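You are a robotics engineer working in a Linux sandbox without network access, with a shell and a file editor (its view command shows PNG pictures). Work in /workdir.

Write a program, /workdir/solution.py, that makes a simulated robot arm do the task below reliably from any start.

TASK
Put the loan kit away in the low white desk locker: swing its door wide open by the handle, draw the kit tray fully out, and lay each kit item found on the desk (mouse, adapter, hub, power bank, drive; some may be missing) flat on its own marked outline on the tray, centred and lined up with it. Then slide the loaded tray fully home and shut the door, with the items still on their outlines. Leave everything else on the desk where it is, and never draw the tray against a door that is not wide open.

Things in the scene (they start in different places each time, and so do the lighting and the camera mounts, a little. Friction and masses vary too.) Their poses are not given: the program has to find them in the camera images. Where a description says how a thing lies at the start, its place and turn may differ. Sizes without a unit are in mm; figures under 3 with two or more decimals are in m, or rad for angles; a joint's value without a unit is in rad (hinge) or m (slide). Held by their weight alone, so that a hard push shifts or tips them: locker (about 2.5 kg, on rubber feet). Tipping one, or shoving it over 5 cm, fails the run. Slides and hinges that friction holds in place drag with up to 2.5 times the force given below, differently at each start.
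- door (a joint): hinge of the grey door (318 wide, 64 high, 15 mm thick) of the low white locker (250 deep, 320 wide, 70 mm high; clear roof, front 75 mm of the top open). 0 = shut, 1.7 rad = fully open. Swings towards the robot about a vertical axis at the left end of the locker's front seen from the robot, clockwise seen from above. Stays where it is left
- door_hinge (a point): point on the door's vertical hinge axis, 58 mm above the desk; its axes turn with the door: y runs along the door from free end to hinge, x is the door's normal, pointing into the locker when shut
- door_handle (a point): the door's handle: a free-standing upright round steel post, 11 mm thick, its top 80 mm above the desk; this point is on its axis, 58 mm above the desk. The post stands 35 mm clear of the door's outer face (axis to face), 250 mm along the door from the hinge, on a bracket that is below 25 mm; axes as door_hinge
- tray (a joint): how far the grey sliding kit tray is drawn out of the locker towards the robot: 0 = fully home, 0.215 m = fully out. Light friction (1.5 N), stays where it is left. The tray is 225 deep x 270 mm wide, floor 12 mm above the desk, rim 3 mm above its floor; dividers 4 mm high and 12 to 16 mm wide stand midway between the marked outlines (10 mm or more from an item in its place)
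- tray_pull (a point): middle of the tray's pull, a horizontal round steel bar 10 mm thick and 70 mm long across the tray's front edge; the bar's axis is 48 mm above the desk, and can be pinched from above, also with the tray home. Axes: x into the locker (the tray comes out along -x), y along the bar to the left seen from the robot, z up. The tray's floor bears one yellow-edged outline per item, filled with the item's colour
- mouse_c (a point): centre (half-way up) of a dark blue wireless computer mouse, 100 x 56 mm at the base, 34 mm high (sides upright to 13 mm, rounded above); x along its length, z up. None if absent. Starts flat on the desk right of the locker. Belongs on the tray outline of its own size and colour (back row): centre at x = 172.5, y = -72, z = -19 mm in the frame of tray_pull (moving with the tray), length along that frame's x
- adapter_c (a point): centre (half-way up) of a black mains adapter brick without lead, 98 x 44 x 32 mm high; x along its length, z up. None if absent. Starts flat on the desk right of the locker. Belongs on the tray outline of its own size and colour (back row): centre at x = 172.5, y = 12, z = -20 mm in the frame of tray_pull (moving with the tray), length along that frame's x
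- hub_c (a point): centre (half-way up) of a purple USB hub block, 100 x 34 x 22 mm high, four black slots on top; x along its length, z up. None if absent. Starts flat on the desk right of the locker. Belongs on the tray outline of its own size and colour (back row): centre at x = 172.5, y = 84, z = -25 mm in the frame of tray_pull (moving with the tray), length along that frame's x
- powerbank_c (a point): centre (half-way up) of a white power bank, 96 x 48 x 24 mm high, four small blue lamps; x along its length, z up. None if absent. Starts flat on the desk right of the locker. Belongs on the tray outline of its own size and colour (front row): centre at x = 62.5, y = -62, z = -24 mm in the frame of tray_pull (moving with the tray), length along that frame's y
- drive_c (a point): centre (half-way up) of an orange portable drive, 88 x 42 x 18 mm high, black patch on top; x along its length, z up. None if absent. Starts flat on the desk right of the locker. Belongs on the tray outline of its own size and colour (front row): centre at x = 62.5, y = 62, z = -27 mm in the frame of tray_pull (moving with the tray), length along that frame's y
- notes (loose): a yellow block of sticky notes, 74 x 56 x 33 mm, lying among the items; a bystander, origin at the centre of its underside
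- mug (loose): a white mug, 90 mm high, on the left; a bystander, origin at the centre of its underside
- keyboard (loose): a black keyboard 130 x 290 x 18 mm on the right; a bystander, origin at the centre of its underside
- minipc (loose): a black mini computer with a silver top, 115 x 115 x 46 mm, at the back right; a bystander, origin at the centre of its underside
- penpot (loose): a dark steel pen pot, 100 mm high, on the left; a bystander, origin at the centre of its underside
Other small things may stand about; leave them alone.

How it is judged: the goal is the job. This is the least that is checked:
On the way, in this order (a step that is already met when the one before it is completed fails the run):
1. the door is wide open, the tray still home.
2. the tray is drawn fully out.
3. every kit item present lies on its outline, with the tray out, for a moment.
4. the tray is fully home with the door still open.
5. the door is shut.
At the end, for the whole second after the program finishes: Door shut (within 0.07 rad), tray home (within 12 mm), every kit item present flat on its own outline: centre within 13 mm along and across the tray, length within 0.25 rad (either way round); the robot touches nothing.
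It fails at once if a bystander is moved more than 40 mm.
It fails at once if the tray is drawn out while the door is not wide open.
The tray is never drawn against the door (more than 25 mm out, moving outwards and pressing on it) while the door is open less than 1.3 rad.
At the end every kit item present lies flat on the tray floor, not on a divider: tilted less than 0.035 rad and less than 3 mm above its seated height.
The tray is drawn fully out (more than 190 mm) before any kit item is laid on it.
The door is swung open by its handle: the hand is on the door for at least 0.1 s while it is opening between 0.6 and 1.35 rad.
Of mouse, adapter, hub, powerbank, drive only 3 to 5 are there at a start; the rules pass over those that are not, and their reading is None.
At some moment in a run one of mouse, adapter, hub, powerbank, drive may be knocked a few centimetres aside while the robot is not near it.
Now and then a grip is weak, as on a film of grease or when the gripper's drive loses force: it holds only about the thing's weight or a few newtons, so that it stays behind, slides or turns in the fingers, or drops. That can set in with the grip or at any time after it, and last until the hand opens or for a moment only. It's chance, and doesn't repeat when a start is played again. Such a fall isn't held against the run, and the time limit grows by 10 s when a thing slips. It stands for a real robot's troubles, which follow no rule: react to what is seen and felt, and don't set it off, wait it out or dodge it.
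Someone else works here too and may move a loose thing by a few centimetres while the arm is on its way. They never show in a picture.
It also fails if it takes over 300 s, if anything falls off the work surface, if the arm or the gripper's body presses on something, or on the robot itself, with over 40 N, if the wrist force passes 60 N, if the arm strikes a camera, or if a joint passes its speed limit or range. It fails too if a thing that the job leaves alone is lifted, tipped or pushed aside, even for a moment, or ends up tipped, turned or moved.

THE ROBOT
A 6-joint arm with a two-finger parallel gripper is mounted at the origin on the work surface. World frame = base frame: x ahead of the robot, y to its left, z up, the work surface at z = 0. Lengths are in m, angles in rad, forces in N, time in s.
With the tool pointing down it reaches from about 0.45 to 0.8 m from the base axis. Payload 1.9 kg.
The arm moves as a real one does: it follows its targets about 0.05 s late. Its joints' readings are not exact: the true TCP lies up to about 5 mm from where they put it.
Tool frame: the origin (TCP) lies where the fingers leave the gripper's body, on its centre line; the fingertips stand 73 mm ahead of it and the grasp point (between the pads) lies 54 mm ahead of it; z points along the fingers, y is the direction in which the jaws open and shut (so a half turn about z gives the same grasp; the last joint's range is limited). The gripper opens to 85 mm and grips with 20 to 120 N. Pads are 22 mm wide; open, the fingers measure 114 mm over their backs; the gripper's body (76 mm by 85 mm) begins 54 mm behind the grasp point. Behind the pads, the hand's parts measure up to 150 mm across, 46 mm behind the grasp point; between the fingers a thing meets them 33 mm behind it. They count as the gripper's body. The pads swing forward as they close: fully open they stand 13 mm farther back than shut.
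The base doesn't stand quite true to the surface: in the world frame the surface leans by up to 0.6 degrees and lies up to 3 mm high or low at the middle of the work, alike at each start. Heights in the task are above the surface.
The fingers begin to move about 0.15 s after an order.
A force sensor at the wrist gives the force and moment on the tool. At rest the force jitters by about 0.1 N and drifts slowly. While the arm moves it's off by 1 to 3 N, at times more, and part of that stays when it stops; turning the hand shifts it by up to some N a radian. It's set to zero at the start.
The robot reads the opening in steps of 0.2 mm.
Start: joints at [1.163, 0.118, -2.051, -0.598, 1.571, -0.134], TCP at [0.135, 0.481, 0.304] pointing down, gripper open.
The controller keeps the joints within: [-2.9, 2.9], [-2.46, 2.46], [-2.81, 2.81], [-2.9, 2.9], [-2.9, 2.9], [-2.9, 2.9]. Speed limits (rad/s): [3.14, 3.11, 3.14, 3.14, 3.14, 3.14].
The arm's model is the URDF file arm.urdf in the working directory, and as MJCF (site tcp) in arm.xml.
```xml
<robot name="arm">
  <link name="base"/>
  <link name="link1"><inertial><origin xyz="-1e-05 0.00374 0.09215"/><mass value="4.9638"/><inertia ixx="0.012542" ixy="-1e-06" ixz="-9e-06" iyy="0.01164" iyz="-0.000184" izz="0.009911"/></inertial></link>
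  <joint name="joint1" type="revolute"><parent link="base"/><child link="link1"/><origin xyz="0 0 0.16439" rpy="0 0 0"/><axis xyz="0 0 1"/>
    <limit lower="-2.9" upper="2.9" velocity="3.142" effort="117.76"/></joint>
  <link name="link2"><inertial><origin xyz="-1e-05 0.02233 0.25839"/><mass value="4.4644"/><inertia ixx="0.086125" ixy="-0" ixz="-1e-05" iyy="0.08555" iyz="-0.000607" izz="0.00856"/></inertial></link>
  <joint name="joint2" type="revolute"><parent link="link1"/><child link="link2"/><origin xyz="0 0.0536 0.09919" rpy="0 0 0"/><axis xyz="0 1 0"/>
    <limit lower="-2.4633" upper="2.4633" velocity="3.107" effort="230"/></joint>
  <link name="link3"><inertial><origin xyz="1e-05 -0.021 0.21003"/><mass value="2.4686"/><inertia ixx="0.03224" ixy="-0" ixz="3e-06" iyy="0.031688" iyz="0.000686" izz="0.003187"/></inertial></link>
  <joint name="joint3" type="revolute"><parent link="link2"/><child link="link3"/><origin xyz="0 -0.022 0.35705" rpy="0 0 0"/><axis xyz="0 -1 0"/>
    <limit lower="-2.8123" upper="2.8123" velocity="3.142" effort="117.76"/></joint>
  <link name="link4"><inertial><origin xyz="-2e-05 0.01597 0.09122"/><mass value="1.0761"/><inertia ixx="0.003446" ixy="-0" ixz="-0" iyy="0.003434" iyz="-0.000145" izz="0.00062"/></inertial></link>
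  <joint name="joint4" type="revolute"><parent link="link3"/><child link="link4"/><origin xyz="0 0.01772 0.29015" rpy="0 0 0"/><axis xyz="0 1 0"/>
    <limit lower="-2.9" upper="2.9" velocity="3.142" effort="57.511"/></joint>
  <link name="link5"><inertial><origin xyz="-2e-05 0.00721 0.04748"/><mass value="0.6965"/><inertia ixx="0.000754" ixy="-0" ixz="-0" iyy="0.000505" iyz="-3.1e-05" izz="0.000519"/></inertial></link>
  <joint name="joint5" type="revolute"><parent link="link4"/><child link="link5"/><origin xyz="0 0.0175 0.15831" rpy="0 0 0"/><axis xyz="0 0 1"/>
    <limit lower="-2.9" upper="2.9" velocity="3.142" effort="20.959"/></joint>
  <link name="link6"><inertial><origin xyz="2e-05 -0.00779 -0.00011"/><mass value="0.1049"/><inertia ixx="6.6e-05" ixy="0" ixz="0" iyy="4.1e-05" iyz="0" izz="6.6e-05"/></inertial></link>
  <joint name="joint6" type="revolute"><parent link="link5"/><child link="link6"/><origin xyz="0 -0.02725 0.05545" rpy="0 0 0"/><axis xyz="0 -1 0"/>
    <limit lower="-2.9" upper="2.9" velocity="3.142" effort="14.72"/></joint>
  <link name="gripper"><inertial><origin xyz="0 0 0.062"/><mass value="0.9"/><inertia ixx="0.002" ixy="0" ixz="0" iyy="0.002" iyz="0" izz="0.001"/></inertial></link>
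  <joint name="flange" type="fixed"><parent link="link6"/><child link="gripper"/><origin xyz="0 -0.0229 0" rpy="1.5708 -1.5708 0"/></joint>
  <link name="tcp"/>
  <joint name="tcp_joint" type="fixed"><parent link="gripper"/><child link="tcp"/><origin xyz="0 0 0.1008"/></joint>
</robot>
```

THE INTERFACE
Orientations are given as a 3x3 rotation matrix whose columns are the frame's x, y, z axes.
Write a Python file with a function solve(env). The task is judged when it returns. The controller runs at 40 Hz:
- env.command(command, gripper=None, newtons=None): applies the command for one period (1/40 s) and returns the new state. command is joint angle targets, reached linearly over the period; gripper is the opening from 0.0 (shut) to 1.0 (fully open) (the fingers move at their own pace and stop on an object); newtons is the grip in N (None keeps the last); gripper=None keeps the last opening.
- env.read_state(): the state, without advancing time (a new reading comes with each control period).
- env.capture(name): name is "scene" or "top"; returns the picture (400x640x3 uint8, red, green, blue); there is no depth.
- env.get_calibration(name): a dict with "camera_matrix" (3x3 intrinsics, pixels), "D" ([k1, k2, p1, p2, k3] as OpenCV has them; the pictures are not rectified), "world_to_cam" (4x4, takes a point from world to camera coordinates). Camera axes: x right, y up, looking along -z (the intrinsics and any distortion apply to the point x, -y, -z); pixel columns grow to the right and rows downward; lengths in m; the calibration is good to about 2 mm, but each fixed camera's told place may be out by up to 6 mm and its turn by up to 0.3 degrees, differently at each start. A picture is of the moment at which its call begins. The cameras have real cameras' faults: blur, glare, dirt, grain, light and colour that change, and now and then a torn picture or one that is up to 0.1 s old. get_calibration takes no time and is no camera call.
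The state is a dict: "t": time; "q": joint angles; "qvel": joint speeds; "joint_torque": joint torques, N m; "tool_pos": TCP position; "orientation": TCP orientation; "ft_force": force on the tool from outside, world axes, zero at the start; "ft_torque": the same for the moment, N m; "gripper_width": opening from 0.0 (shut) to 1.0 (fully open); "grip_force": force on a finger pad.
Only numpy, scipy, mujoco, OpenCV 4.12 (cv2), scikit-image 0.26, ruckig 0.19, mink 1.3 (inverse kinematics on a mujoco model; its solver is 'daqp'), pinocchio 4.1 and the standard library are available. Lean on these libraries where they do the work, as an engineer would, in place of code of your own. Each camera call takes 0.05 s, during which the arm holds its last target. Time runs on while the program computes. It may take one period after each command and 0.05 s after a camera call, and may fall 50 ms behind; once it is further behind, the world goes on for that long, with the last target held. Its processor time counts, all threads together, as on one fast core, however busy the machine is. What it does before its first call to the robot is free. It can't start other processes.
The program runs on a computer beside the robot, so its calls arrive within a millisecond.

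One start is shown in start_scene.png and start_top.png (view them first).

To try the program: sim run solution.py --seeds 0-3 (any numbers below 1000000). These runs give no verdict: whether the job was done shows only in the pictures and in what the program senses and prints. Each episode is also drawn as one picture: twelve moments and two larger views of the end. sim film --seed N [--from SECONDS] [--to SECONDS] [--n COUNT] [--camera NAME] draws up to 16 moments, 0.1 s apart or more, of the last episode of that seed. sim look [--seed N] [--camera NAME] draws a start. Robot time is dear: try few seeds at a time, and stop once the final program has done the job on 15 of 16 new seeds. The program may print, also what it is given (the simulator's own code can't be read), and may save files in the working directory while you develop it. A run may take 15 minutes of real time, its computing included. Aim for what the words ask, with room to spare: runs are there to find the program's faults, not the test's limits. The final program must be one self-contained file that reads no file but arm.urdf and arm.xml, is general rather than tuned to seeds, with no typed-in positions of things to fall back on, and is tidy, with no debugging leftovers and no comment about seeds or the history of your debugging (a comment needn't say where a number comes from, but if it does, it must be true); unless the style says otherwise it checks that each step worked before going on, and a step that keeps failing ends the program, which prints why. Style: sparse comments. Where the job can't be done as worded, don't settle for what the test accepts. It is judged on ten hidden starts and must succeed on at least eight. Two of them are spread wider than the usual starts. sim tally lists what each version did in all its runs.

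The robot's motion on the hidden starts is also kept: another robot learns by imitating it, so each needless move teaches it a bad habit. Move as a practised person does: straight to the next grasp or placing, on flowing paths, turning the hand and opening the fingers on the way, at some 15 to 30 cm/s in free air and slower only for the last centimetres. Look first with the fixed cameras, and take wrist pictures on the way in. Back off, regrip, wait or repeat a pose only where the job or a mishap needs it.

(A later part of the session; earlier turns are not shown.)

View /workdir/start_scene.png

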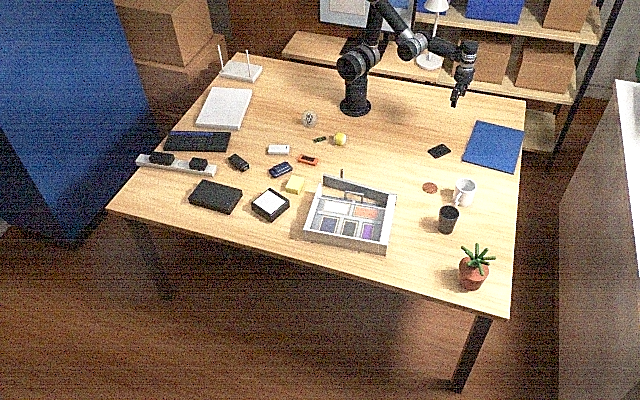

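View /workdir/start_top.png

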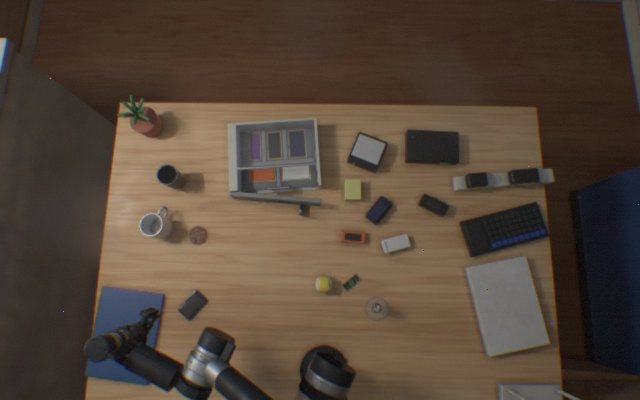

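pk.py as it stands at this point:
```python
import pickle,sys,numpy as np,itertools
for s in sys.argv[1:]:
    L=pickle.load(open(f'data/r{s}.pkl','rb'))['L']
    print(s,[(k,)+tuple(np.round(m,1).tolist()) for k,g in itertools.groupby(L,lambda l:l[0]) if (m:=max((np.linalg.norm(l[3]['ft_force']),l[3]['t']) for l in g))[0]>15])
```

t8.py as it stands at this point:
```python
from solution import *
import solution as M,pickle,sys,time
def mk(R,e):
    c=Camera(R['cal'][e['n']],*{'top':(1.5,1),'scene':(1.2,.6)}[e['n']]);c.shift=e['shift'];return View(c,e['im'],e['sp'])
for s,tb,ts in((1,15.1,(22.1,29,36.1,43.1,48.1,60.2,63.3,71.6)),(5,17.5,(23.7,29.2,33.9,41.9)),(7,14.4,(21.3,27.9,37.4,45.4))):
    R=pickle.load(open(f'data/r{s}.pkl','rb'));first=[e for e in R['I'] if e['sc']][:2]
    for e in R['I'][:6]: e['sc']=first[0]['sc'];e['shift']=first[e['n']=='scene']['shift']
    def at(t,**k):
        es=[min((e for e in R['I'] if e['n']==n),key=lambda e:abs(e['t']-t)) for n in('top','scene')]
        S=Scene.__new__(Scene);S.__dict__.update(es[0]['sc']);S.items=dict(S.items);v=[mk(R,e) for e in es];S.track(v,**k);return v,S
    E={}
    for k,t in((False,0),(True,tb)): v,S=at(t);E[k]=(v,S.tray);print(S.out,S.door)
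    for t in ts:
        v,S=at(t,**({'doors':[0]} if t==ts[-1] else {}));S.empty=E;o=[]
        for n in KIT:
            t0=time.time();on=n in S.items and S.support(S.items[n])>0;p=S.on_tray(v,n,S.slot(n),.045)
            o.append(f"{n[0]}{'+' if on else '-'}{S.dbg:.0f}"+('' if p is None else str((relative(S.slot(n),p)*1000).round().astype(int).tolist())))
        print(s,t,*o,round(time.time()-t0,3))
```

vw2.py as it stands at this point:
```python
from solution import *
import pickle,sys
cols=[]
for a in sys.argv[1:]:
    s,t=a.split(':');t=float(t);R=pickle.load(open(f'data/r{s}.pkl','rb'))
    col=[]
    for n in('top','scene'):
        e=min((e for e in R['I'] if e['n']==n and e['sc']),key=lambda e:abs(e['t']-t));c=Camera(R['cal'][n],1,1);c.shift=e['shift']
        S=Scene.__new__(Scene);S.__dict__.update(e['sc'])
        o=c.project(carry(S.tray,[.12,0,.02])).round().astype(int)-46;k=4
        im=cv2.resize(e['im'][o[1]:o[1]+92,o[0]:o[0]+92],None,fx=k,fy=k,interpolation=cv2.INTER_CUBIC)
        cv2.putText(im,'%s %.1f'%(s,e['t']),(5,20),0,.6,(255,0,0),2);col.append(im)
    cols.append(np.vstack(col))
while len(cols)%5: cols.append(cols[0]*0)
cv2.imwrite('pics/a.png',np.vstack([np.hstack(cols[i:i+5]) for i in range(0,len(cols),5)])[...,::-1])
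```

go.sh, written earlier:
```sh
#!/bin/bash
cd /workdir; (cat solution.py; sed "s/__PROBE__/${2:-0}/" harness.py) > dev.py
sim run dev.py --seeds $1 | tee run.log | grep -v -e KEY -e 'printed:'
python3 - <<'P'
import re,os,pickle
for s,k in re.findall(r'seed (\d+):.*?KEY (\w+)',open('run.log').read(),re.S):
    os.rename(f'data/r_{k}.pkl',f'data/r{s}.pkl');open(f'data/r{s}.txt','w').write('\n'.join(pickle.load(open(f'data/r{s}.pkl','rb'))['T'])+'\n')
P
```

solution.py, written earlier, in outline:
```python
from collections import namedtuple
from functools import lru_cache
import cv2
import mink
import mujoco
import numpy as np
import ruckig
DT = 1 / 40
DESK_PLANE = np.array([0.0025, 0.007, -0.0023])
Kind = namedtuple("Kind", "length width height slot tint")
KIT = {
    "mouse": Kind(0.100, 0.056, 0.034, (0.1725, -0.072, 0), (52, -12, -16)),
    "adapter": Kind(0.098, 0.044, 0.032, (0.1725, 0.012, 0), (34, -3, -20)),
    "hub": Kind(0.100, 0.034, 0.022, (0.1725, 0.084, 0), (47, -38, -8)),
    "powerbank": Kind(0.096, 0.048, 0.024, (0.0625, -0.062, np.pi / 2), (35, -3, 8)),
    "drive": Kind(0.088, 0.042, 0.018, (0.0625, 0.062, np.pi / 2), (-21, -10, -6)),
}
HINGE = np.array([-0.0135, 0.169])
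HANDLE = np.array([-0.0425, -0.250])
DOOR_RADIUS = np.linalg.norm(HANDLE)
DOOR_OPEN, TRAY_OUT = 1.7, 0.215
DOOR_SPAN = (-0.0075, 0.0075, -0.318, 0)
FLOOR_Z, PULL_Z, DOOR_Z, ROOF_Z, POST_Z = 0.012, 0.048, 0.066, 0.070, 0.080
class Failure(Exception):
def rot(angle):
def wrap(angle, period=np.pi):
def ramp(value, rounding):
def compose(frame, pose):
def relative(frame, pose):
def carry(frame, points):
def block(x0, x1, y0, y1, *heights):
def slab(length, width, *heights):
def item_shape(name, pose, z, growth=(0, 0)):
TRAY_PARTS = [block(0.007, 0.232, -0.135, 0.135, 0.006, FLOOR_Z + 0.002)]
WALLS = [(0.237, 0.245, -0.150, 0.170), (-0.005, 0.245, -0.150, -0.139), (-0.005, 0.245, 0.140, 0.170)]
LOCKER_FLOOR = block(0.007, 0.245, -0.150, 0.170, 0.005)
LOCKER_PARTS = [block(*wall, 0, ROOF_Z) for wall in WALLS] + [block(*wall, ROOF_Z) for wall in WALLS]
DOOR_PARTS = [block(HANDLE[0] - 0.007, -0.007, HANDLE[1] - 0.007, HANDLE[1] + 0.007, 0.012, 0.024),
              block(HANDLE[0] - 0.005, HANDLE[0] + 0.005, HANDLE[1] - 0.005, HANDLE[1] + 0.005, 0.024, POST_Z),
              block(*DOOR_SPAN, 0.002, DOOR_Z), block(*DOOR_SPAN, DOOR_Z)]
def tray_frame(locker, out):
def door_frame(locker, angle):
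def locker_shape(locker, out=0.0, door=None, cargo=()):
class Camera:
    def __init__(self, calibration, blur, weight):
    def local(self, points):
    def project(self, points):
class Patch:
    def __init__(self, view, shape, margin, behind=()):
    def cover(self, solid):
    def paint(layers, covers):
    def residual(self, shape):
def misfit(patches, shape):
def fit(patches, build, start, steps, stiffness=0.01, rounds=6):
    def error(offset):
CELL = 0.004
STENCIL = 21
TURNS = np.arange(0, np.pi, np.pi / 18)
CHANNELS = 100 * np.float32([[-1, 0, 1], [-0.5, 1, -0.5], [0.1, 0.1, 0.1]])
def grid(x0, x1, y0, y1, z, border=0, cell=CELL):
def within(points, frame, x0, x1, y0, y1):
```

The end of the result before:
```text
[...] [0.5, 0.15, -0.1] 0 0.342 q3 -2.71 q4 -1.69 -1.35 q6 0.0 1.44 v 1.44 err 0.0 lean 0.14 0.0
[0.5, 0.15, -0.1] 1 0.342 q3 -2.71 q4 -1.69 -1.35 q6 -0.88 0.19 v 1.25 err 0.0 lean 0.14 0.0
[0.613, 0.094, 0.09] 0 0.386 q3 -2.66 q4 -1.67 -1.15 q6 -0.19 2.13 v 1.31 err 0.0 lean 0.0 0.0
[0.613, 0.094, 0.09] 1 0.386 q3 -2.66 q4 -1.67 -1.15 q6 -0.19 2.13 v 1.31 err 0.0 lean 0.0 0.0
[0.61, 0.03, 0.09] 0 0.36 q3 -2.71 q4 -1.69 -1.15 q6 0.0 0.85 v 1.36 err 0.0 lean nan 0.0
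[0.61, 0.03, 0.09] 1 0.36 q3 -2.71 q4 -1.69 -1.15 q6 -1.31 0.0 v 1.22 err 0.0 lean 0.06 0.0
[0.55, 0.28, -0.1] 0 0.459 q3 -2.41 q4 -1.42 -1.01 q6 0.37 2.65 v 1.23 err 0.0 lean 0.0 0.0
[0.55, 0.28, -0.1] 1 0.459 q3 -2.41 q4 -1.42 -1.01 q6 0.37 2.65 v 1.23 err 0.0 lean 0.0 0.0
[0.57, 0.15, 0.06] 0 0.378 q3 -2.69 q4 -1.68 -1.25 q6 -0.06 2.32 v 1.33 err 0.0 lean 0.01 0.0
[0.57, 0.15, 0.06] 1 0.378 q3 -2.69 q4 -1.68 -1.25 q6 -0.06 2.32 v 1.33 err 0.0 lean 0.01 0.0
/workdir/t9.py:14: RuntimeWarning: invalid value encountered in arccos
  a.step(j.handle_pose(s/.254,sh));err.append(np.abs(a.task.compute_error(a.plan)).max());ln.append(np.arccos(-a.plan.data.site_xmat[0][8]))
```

```bash
cd /workdir; ./go.sh 2-4; ./go.sh 6-6; cat > sm.sh <<'E'
for s in "$@"; do echo "== $s"; grep -h -e shift -e guide -e 'place travel' -e 'door track' -e 'slide_tray track' -e find_again -e drag -e ' pick ' -e trouble -e anywhere data/r$s.txt | cut -c1-170; done
E
bash sm.sh 2 3 4 6; python3 pk.py 2 3 4 6
```

```text
seed 2: ran (50.46 s, 2.18 s of it while the program computed)
  peaks (forces smoothed over 0.04 s; joint_speed as a share of its limit): {'wrist_N': 18.29, 'joint_speed': 0.59}; upsets: ['mouse was moved 19 mm at 13.8 s']
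    Put away: mouse, hub, powerbank, drive
seed 3: ran (47.68 s, 2.2 s of it while the program computed)
  peaks (forces smoothed over 0.04 s; joint_speed as a share of its limit): {'wrist_N': 25.89, 'joint_speed': 0.75}; upsets: ['mouse was moved 25 mm at 3.5 s', 'drive knocked at 40.3 s']
    Put away: mouse, hub, powerbank, drive
seed 4: ran (54.0 s, 2.02 s of it while the program computed)
  peaks (forces smoothed over 0.04 s; joint_speed as a share of its limit): {'wrist_N': 32.44, 'joint_speed': 0.6}
    Put away: mouse, adapter, hub, powerbank
seed 2 drawn, picture: /workdir/pics/film_35_2.png
seed 3 drawn, picture: /workdir/pics/film_35_3.png
seed 4 drawn, picture: /workdir/pics/film_35_4.png
3 run
seed 6: ran (56.01 s, 2.06 s of it while the program computed)
  peaks (forces smoothed over 0.04 s; joint_speed as a share of its limit): {'wrist_N': 25.12, 'joint_speed': 0.58}; upsets: ['adapter knocked at 21.8 s']
    Put away: adapter, hub, powerbank, drive
seed 6 drawn, picture: /workdir/pics/film_36_6.png
1 run
== 2
4.17 /swing_door track [558, 178, 59] out 2.0 door 0.117
4.17 /swing_door shift [-0.2 -3.4]
7.04 /swing_door guide 386.2/386.2 True off [-9, -6, 0, 12]
7.29 /swing_door track [557, 174, 64] out 1.1 door 1.648
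11.84 /slide_tray guide 214.9/214.9 True off [0, -2, 0, 0]
12.07 /slide_tray track [560, 175, 58] out 212.1 door 1.633
12.07 /slide_tray shift [-8.1 -0.5]
15.44  pick hub [[420, 0, 0, 7, 58]] True w 33.3
18.94 /place travel contact [507, 256, 17, 59] dz 0.9 w 33.3
21.91  pick drive [[420, 0, 0, 7, 66]] True w 41.2
24.28 /place travel contact [399, 227, 17, -1510] dz 0.9 w 41.2
27.92  pick mouse [[300, 0, 0, 5, 80]] True w 55.1
30.54 /place travel contact [517, 100, 15, 62] dz 1.2 w 55.1
34.12  pick powerbank [[420, 0, 0, 7, 72]] True w 47.2
37.15 /place travel contact [406, 103, 18, 1632] dz 1.5 w 47.2
40.98 /slide_tray guide 214.6/218.4 True off [0, 3, 0, 0]
41.21 /slide_tray track [552, 173, 69] out 0.6 door 1.650
47.76 /swing_door guide 419.4/421.4 True off [2, 2, -1, 0]
48.00 /swing_door track [551, 174, 68] out -3.9 door -0.002
== 3
4.38 /swing_door track [523, 116, 134] out -0.5 door 0.009
4.38 /swing_door shift [0.3 3.5]
7.38 /swing_door guide 413.7/413.7 True off [-2, -1, -1, -2]
7.61 /swing_door track [522, 119, 136] out -0.5 door 1.630
12.13 /slide_tray guide 214.0/216.0 True off [0, -1, -1, 0]
12.36 /slide_tray track [523, 119, 135] out 212.2 door 1.634
12.36 /slide_tray shift [-2.4 -0.3]
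14.93  pick hub [[420, 0, 0, 7, 58]] True w 33.3
17.51 /place travel contact [470, 197, 17, 134] dz 0.9 w 33.3
21.40  pick drive [[420, 0, 0, 7, 66]] True w 41.2
24.68 /place travel contact [365, 160, 18, 1706] dz 1.5 w 41.2
28.02  pick mouse [[300, 0, 0, 5, 80]] True w 55.1
30.29 /place travel contact [492, 43, 17, 133] dz 2.7 w 55.1
33.05  pick powerbank [[420, 0, 0, 7, 72]] True w 47.2
35.48 /place travel contact [381, 38, 18, -1438] dz 1.5 w 47.2
39.25 /slide_tray guide 212.8/217.5 True off [0, 3, 1, 0]
39.48 /slide_tray track [520, 119, 140] out -0.4 door 1.634
45.00 /swing_door guide 417.3/417.3 True off [-3, 1, 1, 0]
45.24 /swing_door track [520, 121, 131] out -1.2 door -0.008
== 4
4.61 /swing_door track [618, 33, 67] out 3.4 door 0.129
4.61 /swing_door shift [0.1 1.8]
7.46 /swing_door guide 383.1/383.1 True off [0, 1, 0, 2]
7.69 /swing_door track [619, 33, 76] out 5.0 door 1.625
12.02 /slide_tray guide 206.5/211.0 True off [0, -1, -1, 0]
12.23 /slide_tray track [618, 34, 71] out 214.5 door 1.622
12.23 /slide_tray shift [4.2 0.3]
15.38  pick hub [[420, 0, 0, 7, 58]] True w 33.3
18.76 /place travel done [574, 115, 16, 71] dz 0.0 w 33.3
21.93  pick adapter [[420, 0, 0, 7, 68]] True w 43.5
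24.23 /place travel contact [580, 43, 19, 70] dz 2.5 w 43.5
27.32  pick mouse [[300, 0, 0, 5, 80]] True w 55.1
29.65 /place travel contact [585, -40, 15, 71] dz 1.2 w 55.1
32.13  pick powerbank [[2160, -30, -1, 16, 71]] True w 47.0
32.68 /place travel trouble [415, -178, 85, 1246] dz 59.6 w 11.8
33.58 /place/find_again travel done [415, -178, 95, 1246] dz 0.0 w 60.0
33.68 /place/find_again near powerbank 2 [(0.48, 0.38)] None
35.76 /place/find_again travel done [384, 321, 150, 2363] dz 0.0 w 60.0
36.12 /place/find_again anywhere powerbank 2 [(0.87, 0.72), (0.73, 0.3)] [414, -173, 1210]
36.12 /place find_again powerbank [] None w 60.0
39.12  pick powerbank [[420, 0, 0, 7, 72]] True w 47.2
40.90 /place travel contact [475, -38, 18, 1643] dz 1.5 w 47.2
44.54 /slide_tray guide 214.1/220.6 True off [0, 4, -2, 0]
44.77 /slide_tray track [624, 34, 80] out 6.5 door 1.630
51.07 /swing_door guide 411.7/416.2 True off [0, 3, -2, 0]
51.30 /swing_door track [625, 34, 73] out 3.2 door 0.032
== 6
4.42 /swing_door track [623, 97, 111] out 0.7 door 0.189
4.42 /swing_door shift [0.3 3.7]
7.19 /swing_door guide 367.9/367.9 True off [-1, -1, 0, -1]
7.42 /swing_door track [623, 98, 122] out -1.7 door 1.657
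11.93 /slide_tray guide 214.0/216.0 True off [0, 0, -2, 0]
12.15 /slide_tray track [624, 99, 118] out 211.7 door 1.643
12.15 /slide_tray shift [-2.  -0.2]
15.20  pick hub [[420, 0, 0, 7, 58]] True w 33.1
18.25 /place travel contact [573, 178, 17, 117] dz 0.9 w 33.1
21.39  pick drive [[420, 0, 0, 7, 66]] True w 41.2
23.87 /place travel contact [467, 143, 17, -1453] dz 0.9 w 41.2
27.31  pick powerbank [[420, 0, 0, 7, 72]] True w 47.2
29.81 /place travel contact [481, 20, 17, -1452] dz 0.9 w 47.2
32.31 /drag_clear travel contact [661, -88, 32, -1461] dz 3.5 w 30.0
34.81 /drag_clear/find_again travel done [664, -123, 95, -1461] dz 0.0 w 30.0
34.91 /drag_clear/find_again near adapter 2 [(0.46, 0.25)] None
37.28 /drag_clear/find_again travel done [338, 368, 150, -486] dz 0.0 w 30.0
37.58 /drag_clear/find_again anywhere adapter 2 [(0.78, 0.73)] [664, -115, 93]
37.58 /drag_clear find_again adapter [] None w 30.0
37.58  drag_clear adapter [] None w 30.0
41.01  pick adapter [[1329, 0, -3, 7, 63]] True w 43.3
43.13 /place travel contact [582, 106, 17, 117] dz 0.9 w 43.3
47.50 /slide_tray guide 214.8/218.0 True off [0, 3, -1, 0]
47.73 /slide_tray track [621, 97, 132] out -3.9 door 1.663
53.33 /swing_door guide 421.7/424.6 True off [2, 5, -2, 0]
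53.56 /swing_door track [619, 99, 128] out -4.2 door -0.009
2 [('/slide_tray/pinch', 22.2, 9.8), ('/place/travel', 16.3, 30.5), ('/slide_tray/guide', 20.3, 41.0), ('/slide_tray', 18.3, 41.0), ('/swing_door/guide', 18.0, 47.8), ('/swing_door', 15.5, 47.8)]
3 [('/swing_door/pinch', 17.8, 4.1), ('/swing_door/guide', 20.1, 5.2), ('/place/travel', 15.3, 17.5), ('/slide_tray/guide', 28.4, 39.2), ('/slide_tray', 27.4, 39.3), ('/swing_door/guide', 17.8, 43.8)]
4 [('/place/travel', 15.5, 29.6), ('/slide_tray/guide', 34.6, 44.5), ('/slide_tray', 33.2, 44.6), ('/swing_door/pinch', 25.0, 48.2), ('/swing_door/guide', 23.8, 51.1), ('/swing_door', 23.0, 51.1)]
6 [('/slide_tray/guide', 29.3, 47.5), ('/slide_tray', 26.0, 47.5), ('/swing_door/pinch', 19.4, 50.3), ('/swing_door/guide', 24.9, 53.3), ('/swing_door', 23.7, 53.4)]
```

```bash
cd /workdir; cat > t8.py <<'E'
from solution import *
import solution as M,pickle,sys,time,re,os
def mk(R,e):
    c=Camera(R['cal'][e['n']],*{'top':(1.5,1),'scene':(1.2,.6)}[e['n']]);c.shift=e['shift'];return View(c,e['im'],e['sp'])
def cases(s):
    R=pickle.load(open(f'data/r{s}.pkl','rb'));I=R['I'];first=[e for e in I if e['sc']][:2]
    for e in I[:6]: e['sc']=first[0]['sc'];e['shift']=first[e['n']=='scene']['shift']
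    def at(es,**k):
        S=Scene.__new__(Scene);S.__dict__.update(es[0]['sc']);S.items=dict(S.items);v=[mk(R,e) for e in es];S.track(v,**k);return v,S
    P=[(a,b) for z,a,b in zip(I,I[1:],I[2:]) if a['n']=='top' and b['n']=='scene' and z['n']=='scene']
    picks=[p for p in P if p[0]['tag'].endswith(('pick','pick/check_tray'))]
    E={}
    for k,es in((False,(I[0],I[3])),(True,picks[0])): v,S=at(es);E[k]=(v,S.tray)
    late=[p for p in P if p[0]['t']>picks[0][0]['t']]
    for es in picks[1:]+[p for p in late if p[0]['tag'] in('/slide_tray','/slide_tray/check_tray')][:1]+[p for p in late if p[0]['tag']=='/swing_door']:
        v,S=at(es,**({'doors':[0]} if es is late[-1] else {}));S.empty=E
        yield es[0]['t'],v,S,es
if __name__=='__main__':
  for s in sys.argv[1:]:
    for t,v,S,_ in cases(s):
        o=[]
        for n in KIT:
            on=n in S.items and S.support(S.items[n])>0
            if on: S.items[n]=S.slot(n)
            p=S.on_tray(v,n,S.slot(n),.045)
            o.append(f"{n[0]}{'+' if on else '_'}{S.dbg:.0f}"+('' if p is None else str((relative(S.slot(n),p)*1000).round().astype(int).tolist())))
        print(s,'%.1f'%t,'HOME' if S.out<.1 else '',*o)
E
OPENBLAS_NUM_THREADS=1 python3 t8.py 2 3 4 6; python3 vw2.py 2:34 2:47.9 3:37.2 3:45.1 4:42.4 4:51.2 6:45.3 6:53.4 1:63.3 1:71.6
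```

View /workdir/pics/a.png

```text
2 21.7  m_-1172 a_-910 h+429[2, -4, 49] p_-92 d_-728
2 27.7  m_-1224 a_-854 h+356[4, -5, 57] p_-64 d+-262
2 33.9  m+412[-4, -5, 6] a_-934 h+309[2, -4, 39] p_-36 d+-279
2 38.9  m+628[-3, -4, 14] a_-990 h+622[2, -4, 44] p+1073[-3, 0, 31] d+-192
2 47.8 HOME m+112[-7, -7, -153] a_-428 h+652[-3, -1, 9] p+171[-1, -5, -132] d+99[-2, 1, -18]
3 21.2  m_-1278 a_-793 h+314[3, -6, 40] p_-129 d_-681
3 27.8  m_-1279 a_-855 h+444[2, -6, 37] p_-131 d+-164
3 32.8  m+616[7, -6, 10] a_-945 h+571[2, -6, 38] p_-83 d+-156
3 37.2  m+586[7, -5, 16] a_-895 h+641[3, -6, 42] p+732[-3, -1, 23] d+-204
3 45.1 HOME m+-199 a_-236 h+361[-1, -7, -9] p+153[-3, -1, 185] d+-150
4 21.8  m_-1451 a_-1006 h+532[7, -5, 8] p_-10 d_-744
4 27.1  m_-1353 a+911[8, -8, -41] h+512[8, -5, -3] p_-20 d_-746
4 31.9  m+396[6, -7, 28] a+806[7, -8, -45] h+619[8, -4, -1] p_-19 d_-729
4 38.9  m+568[7, -6, 45] a+686[8, -7, -36] h+577[8, -6, -5] p_11 d_-729
4 42.5  m+341[6, -6, 24] a+665[8, -7, -31] h+761[9, -4, -5] p+407[-5, -2, 5] d_-721
4 51.1 HOME m+202[3, -5, 30] a+432[5, -24, 1432] h+438[1, -7, -68] p+102[0, -15, 329] d_-461
6 21.2  m_-1158 a_-1024 h+167[3, -5, 4] p_-119 d_-741
6 27.1  m_-1174 a_-1046 h+95[2, -6, -7] p_-123 d+-263
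6 40.8  m_-1176 a_-1072 h+160[2, -6, -10] p+724[-3, 1, 18] d+-295
6 45.3  m_-406 a+725[3, -6, -20] h+391[1, -6, -13] p+630[1, 0, 40] d+-265
6 53.4 HOME m_-285 a+267[-1, -6, -15] h+743[-3, -2, -5] p+268[-5, 11, -49] d+276[0, 1, -12]
```

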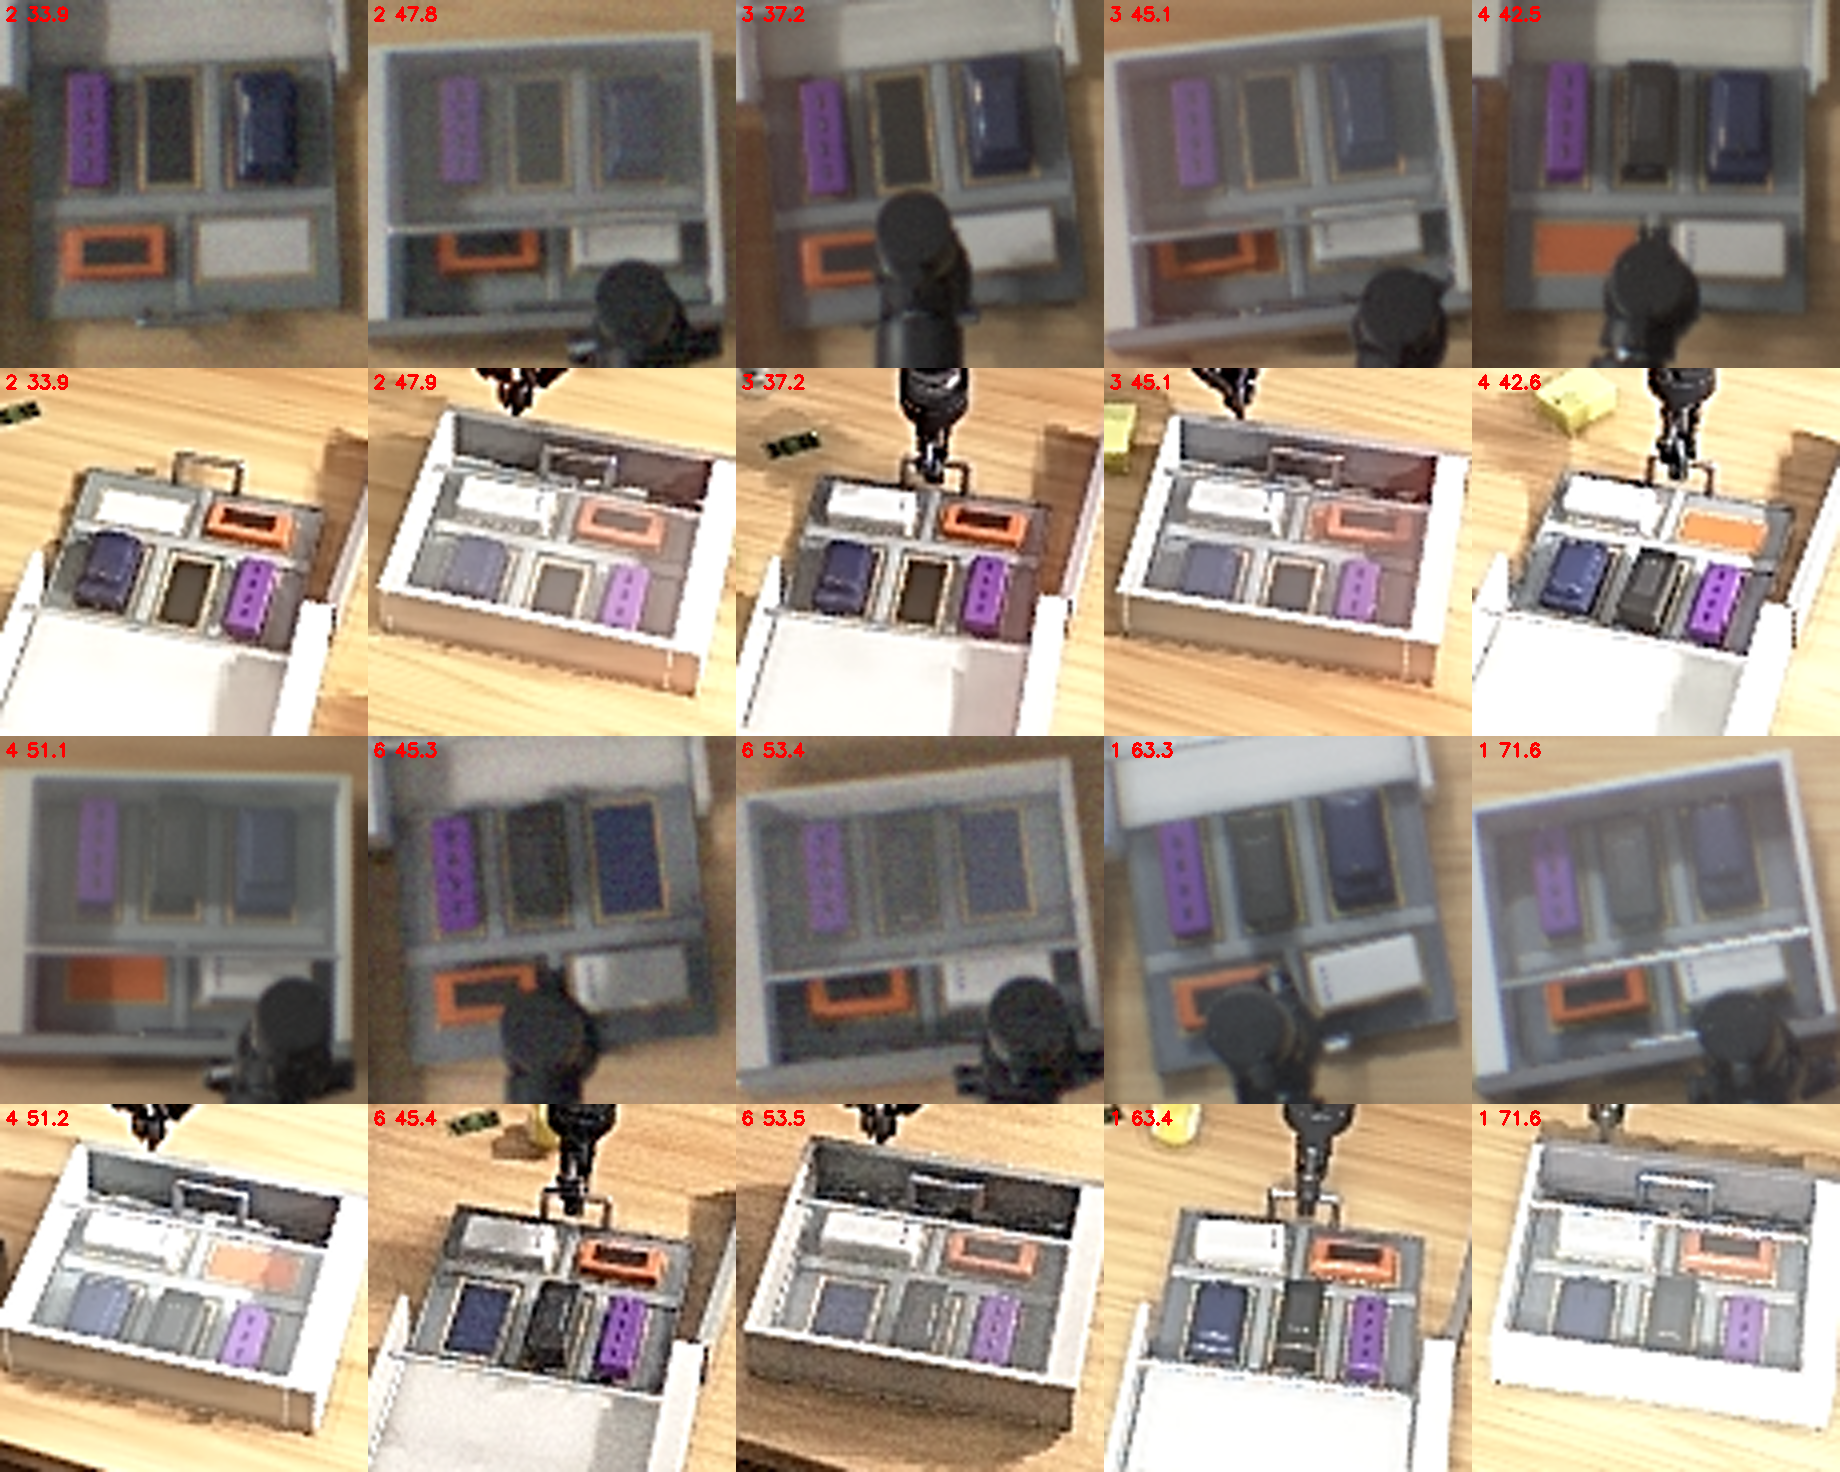

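```bash
cd /workdir; cat > t10.py <<'E'
from t8 import *
W=float(os.environ.get('W',2));SHR=float(os.environ.get('SHR',.003));MODE=int(os.environ.get('MODE',1));BL=float(os.environ.get('BL',1))
class TP(Patch):
    def __init__(s,view,blank,drift,shape,margin,clear):
        keep=view.clear;view.clear=clear&blank.clear
        super().__init__(view,shape,margin);view.clear=keep
        s.blank=cv2.remap(blank.image,(s.pixels[:2].T+drift)[None].astype(np.float32),None,1)[0]*[1,1,W];s.colours=s.colours*[1,1,W]
    def residual(s,shape):
        cov=[s.cover(x) for x in shape];layers=s.paint(s.ground,cov).astype(float)
        target=s.colours-s.blank*(1-layers[4:].sum(0))[:,None]
        pal=np.linalg.solve(layers@layers.T+.01*np.eye(len(layers)),layers@target)
        e=layers.T@pal-target;s.pal=pal
        return (s.camera.weight*e/(1+(e*e).sum(1,keepdims=True)/150)**.25).ravel()
def sun(v,S):
    P=[Patch(v,item_shape(n,p,0),12) for n,p in S.items.items()]
    def cost(l): return sum(np.square(q.residual(sh(n,p,0,l))).sum() for q,(n,p) in zip(P,S.items.items()))
    return min((r*rot(a)[:,0] for r in(.4,.7,1,1.4) for a in np.arange(16)*np.pi/8),key=cost)
def sh(n,p,z,l):
    s=item_shape(n,p,z,(-SHR,-SHR));d=s[0].copy();d[:,:2]+=(d[:,2:]-z)*l;d[:,2]=z
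    return [d]+s
def est(S,v,n,l,use=(0,1)):
    bl,fr=S.empty[S.out>.1];slot=S.slot(n);k=KIT[n]
    cover=S.shapes(m for m in S.items if m!=n)+[carry(S.locker,p) for p in LOCKER_PARTS]
    c=np.array([*k.slot[:2],FLOOR_Z])
    P=[TP(a,b,a.camera.project(carry(fr,c))-a.camera.project(carry(S.tray,c)),item_shape(n,slot,FLOOR_Z),10,a.clear_of(cover)) for a,b in zip(v,bl)];P=[P[i] for i in use]
    B=lambda p:sh(n,p,FLOOR_Z,l if MODE==1 else p[3:])
    cost=lambda p:np.square(misfit(P,B(p))).sum()
    st=min((np.append(compose(slot,np.array([x,y,0])),l) for x in np.arange(-3,4)*.01 for y in np.arange(-3,4)*.01),key=cost)
    p=fit(P,B,st,[.001,.001,.02,.04,.04],[1,1,3,2,2])
    return (relative(slot,p[:3])*1000).round().astype(int).tolist(),1-cost(p)/np.square(misfit(P,[])).sum(),1-cost(p)/cost(np.append(slot,l))
if __name__=='__main__':
 for s in sys.argv[1:]:
    l=None
    for t,v,S,es in cases(s):
        if l is None:
            S0=Scene.__new__(Scene);S0.__dict__.update([e for e in pickle.load(open(f'data/r{s}.pkl','rb'))['I'] if e['sc']][0]['sc']);l=sun(S.empty[False][0][0],S0);print('sun',l)
            for k,(bv,fr) in list(S.empty.items()): S.empty[k]=(bv,fr+bv[0].camera.shift-v[0].camera.shift)
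        o=[];on=[n for n in KIT if n in S.items and S.support(S.items[n])>0]
        for n in on: S.items[n]=S.slot(n)
        for n in KIT:
            t0=time.time();p,g,h=est(S,v,n,l)
            o.append(f"{n[0]}{p}{g:.2f}/{h:.2f}" if n in on else f"_{n[0]}{g:.2f}")
        print(s,'%.1f'%t,'HOME' if S.out<.1 else '',*o)
 print(time.time()-t0)
E
export OPENBLAS_NUM_THREADS=1; python3 t10.py 1 2 3 4 5 6 7
```

```text
sun [-1.29343135 -0.53575681]
1 22.1  _m-37.27 _a-9.48 h[6, 4, -30]0.70/0.46 _p-11.64 _d-2.41
1 29.0  _m-17.55 _a-6.44 h[6, 4, -30]0.70/0.47 _p-2.66 d[0, 0, 10]0.80/0.00
1 36.1  _m-11.14 a[-3, 6, -12]0.56/0.31 h[6, 4, -27]0.66/0.43 _p-0.48 d[0, 0, 19]0.73/0.01
1 43.1  m[6, 4, -36]0.25/0.15 a[-3, 6, -7]0.53/0.30 h[6, 4, -26]0.66/0.44 _p-0.25 d[1, 0, 19]0.74/0.01
1 55.6  m[5, 4, -8]0.19/0.12 a[-2, 7, 9]0.52/0.28 h[-9, 31, 8]0.45/0.41 p[1, -4, -31]0.35/0.09 d[-2, -1, 51]0.46/0.08
1 60.1  m[2, 5, -31]0.34/0.26 a[-4, 5, 41]0.52/0.26 h[4, 3, -15]0.59/0.28 p[1, -4, -12]0.52/0.12 d[0, -1, 9]0.74/0.01
1 48.1  m[7, 3, -32]0.24/0.15 a[-2, 6, -5]0.57/0.30 h[-8, 29, -4]0.82/0.80 p[1, -3, -15]0.63/0.20 d[1, -1, 2]0.51/0.01
1 71.6 HOME m[19, 5, -1]0.61/0.30 a[-16, 5, -16]0.57/0.27 h[7, 2, -39]0.45/0.14 p[0, 2, 50]0.38/0.04 d[1, -2, 12]0.71/0.08
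sun [-2.57175828e-16 -1.40000000e+00]
2 21.7  _m-1.34 _a0.61 h[2, -1, -7]0.54/0.02 _p-0.38 _d-0.84
2 27.7  _m-1.70 _a0.62 h[2, 0, -9]0.54/0.01 _p-0.20 d[-1, 0, -5]0.69/0.01
2 33.9  m[-5, -3, 17]0.44/0.12 _a0.58 h[2, 0, -8]0.53/0.01 _p-0.15 d[0, 0, -10]0.68/0.01
2 38.9  m[-4, -3, 10]0.41/0.11 _a0.58 h[2, -1, -1]0.50/0.02 p[0, -1, -3]0.28/0.01 d[-1, 0, -4]0.64/0.01
2 47.8 HOME m[-2, -1, 48]0.44/0.04 _a0.32 h[2, -1, 5]0.65/0.02 p[-2, 1, -11]0.26/0.02 d[-1, -1, -11]0.60/0.02
sun [-2.57175828e-16 -1.40000000e+00]
3 21.2  _m-6.27 _a0.69 h[1, -2, 5]0.61/0.07 _p-0.59 _d-1.46
3 27.8  _m-6.88 _a0.69 h[0, -3, 1]0.55/0.11 _p-0.50 d[4, -1, -6]0.73/0.18
3 32.8  m[6, -3, 30]0.54/0.19 _a0.66 h[0, -4, 6]0.56/0.13 _p0.53 d[3, -1, -7]0.72/0.16
3 37.2  m[6, -3, 23]0.51/0.20 _a0.39 h[0, -3, 3]0.54/0.10 p[1, -5, -13]0.27/0.11 d[4, -1, -4]0.61/0.10
3 45.1 HOME m[12, -5, 57]0.61/0.39 _a0.55 h[4, -3, 4]0.74/0.27 p[-4, 0, 26]0.49/0.08 d[17, -3, 21]0.64/0.49
sun [-2.57175828e-16 -1.40000000e+00]
4 21.8  _m-17.31 _a0.71 h[7, -1, -11]0.71/0.24 _p-0.46 _d-3.61
4 27.1  _m0.71 a[8, 4, 31]0.56/0.18 h[7, -2, -2]0.76/0.38 _p-0.36 _d-3.01
4 31.9  m[4, 0, 36]0.44/0.05 a[8, 2, 16]0.60/0.17 h[7, -2, -12]0.75/0.34 _p-0.27 _d-1.79
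4 38.9  m[4, 0, 15]0.45/0.06 a[8, 2, 21]0.60/0.19 h[7, -2, -7]0.76/0.36 _p-0.09 _d-1.64
4 42.5  m[4, -1, 20]0.46/0.07 a[8, 2, 10]0.60/0.19 h[8, -2, -12]0.74/0.37 p[-2, 0, -16]0.25/0.01 _d-0.98
4 51.1 HOME m[10, -1, 74]0.69/0.24 a[13, 1, 81]0.70/0.29 h[13, -3, -21]0.81/0.52 p[1, 4, -11]0.21/0.03 _d-0.24
sun [-0.98994949 -0.98994949]
5 23.7  _m-2.81 _a-2.38 _h-1.09 _p-0.49 d[-3, -1, 11]0.80/0.25
5 29.2  _m0.43 a[9, 1, 15]0.58/0.16 _h-0.62 _p-0.29 d[-3, -1, 12]0.78/0.31
5 33.9  m[8, -1, 0]0.37/0.13 a[8, -1, 13]0.58/0.16 _h-0.34 _p-0.02 d[-3, -1, 11]0.74/0.21
5 41.9 HOME m[14, 0, 33]0.51/0.22 a[18, -2, 20]0.60/0.31 _h0.02 _p0.01 d[-4, -3, 4]0.83/0.39
sun [ 0.38268343 -0.92387953]
6 21.2  _m-1.25 _a0.45 h[2, -2, 5]0.54/0.09 _p-0.83 _d-0.84
6 27.1  _m-1.22 _a0.40 h[2, -3, 2]0.52/0.10 _p-0.65 d[1, -1, 8]0.70/0.02
6 40.8  _m-0.94 _a0.37 h[2, -2, 10]0.52/0.09 p[-3, -1, 7]0.52/0.06 d[0, -1, 11]0.71/0.02
6 45.3  _m0.43 a[4, -2, 14]0.53/0.05 h[2, -3, 7]0.52/0.16 p[-1, -2, -24]0.28/0.01 d[1, 0, -7]0.69/0.01
6 53.4 HOME _m0.20 a[0, 0, -23]0.53/0.00 h[0, -2, 8]0.63/0.07 p[-2, -1, 18]0.30/0.02 d[1, -2, 0]0.55/0.03
sun [ 1.29343135 -0.53575681]
7 21.3  _m-19.14 _a0.68 h[0, -1, 27]0.48/0.02 _p-4.53 _d-3.82
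7 27.9  _m0.80 a[2, -21, 38]0.52/0.31 h[0, 0, 30]0.42/0.01 _p-2.20 _d-3.32
7 33.5  _m0.24 a[1, -33, -32]0.50/0.40 h[-1, -1, -24]0.30/0.03 p[11, 1, 64]0.25/0.02 _d0.54
7 37.4  _m0.73 a[4, -20, 22]0.43/0.19 h[-11, -8, -6]0.59/0.54 p[0, -4, 10]0.17/0.08 _d0.01
7 45.4 HOME _m0.67 a[9, -5, 68]0.44/0.07 h[-8, -6, -26]0.73/0.48 p[-3, -1, -17]0.18/0.03 _d-0.13
0.07352042198181152
```

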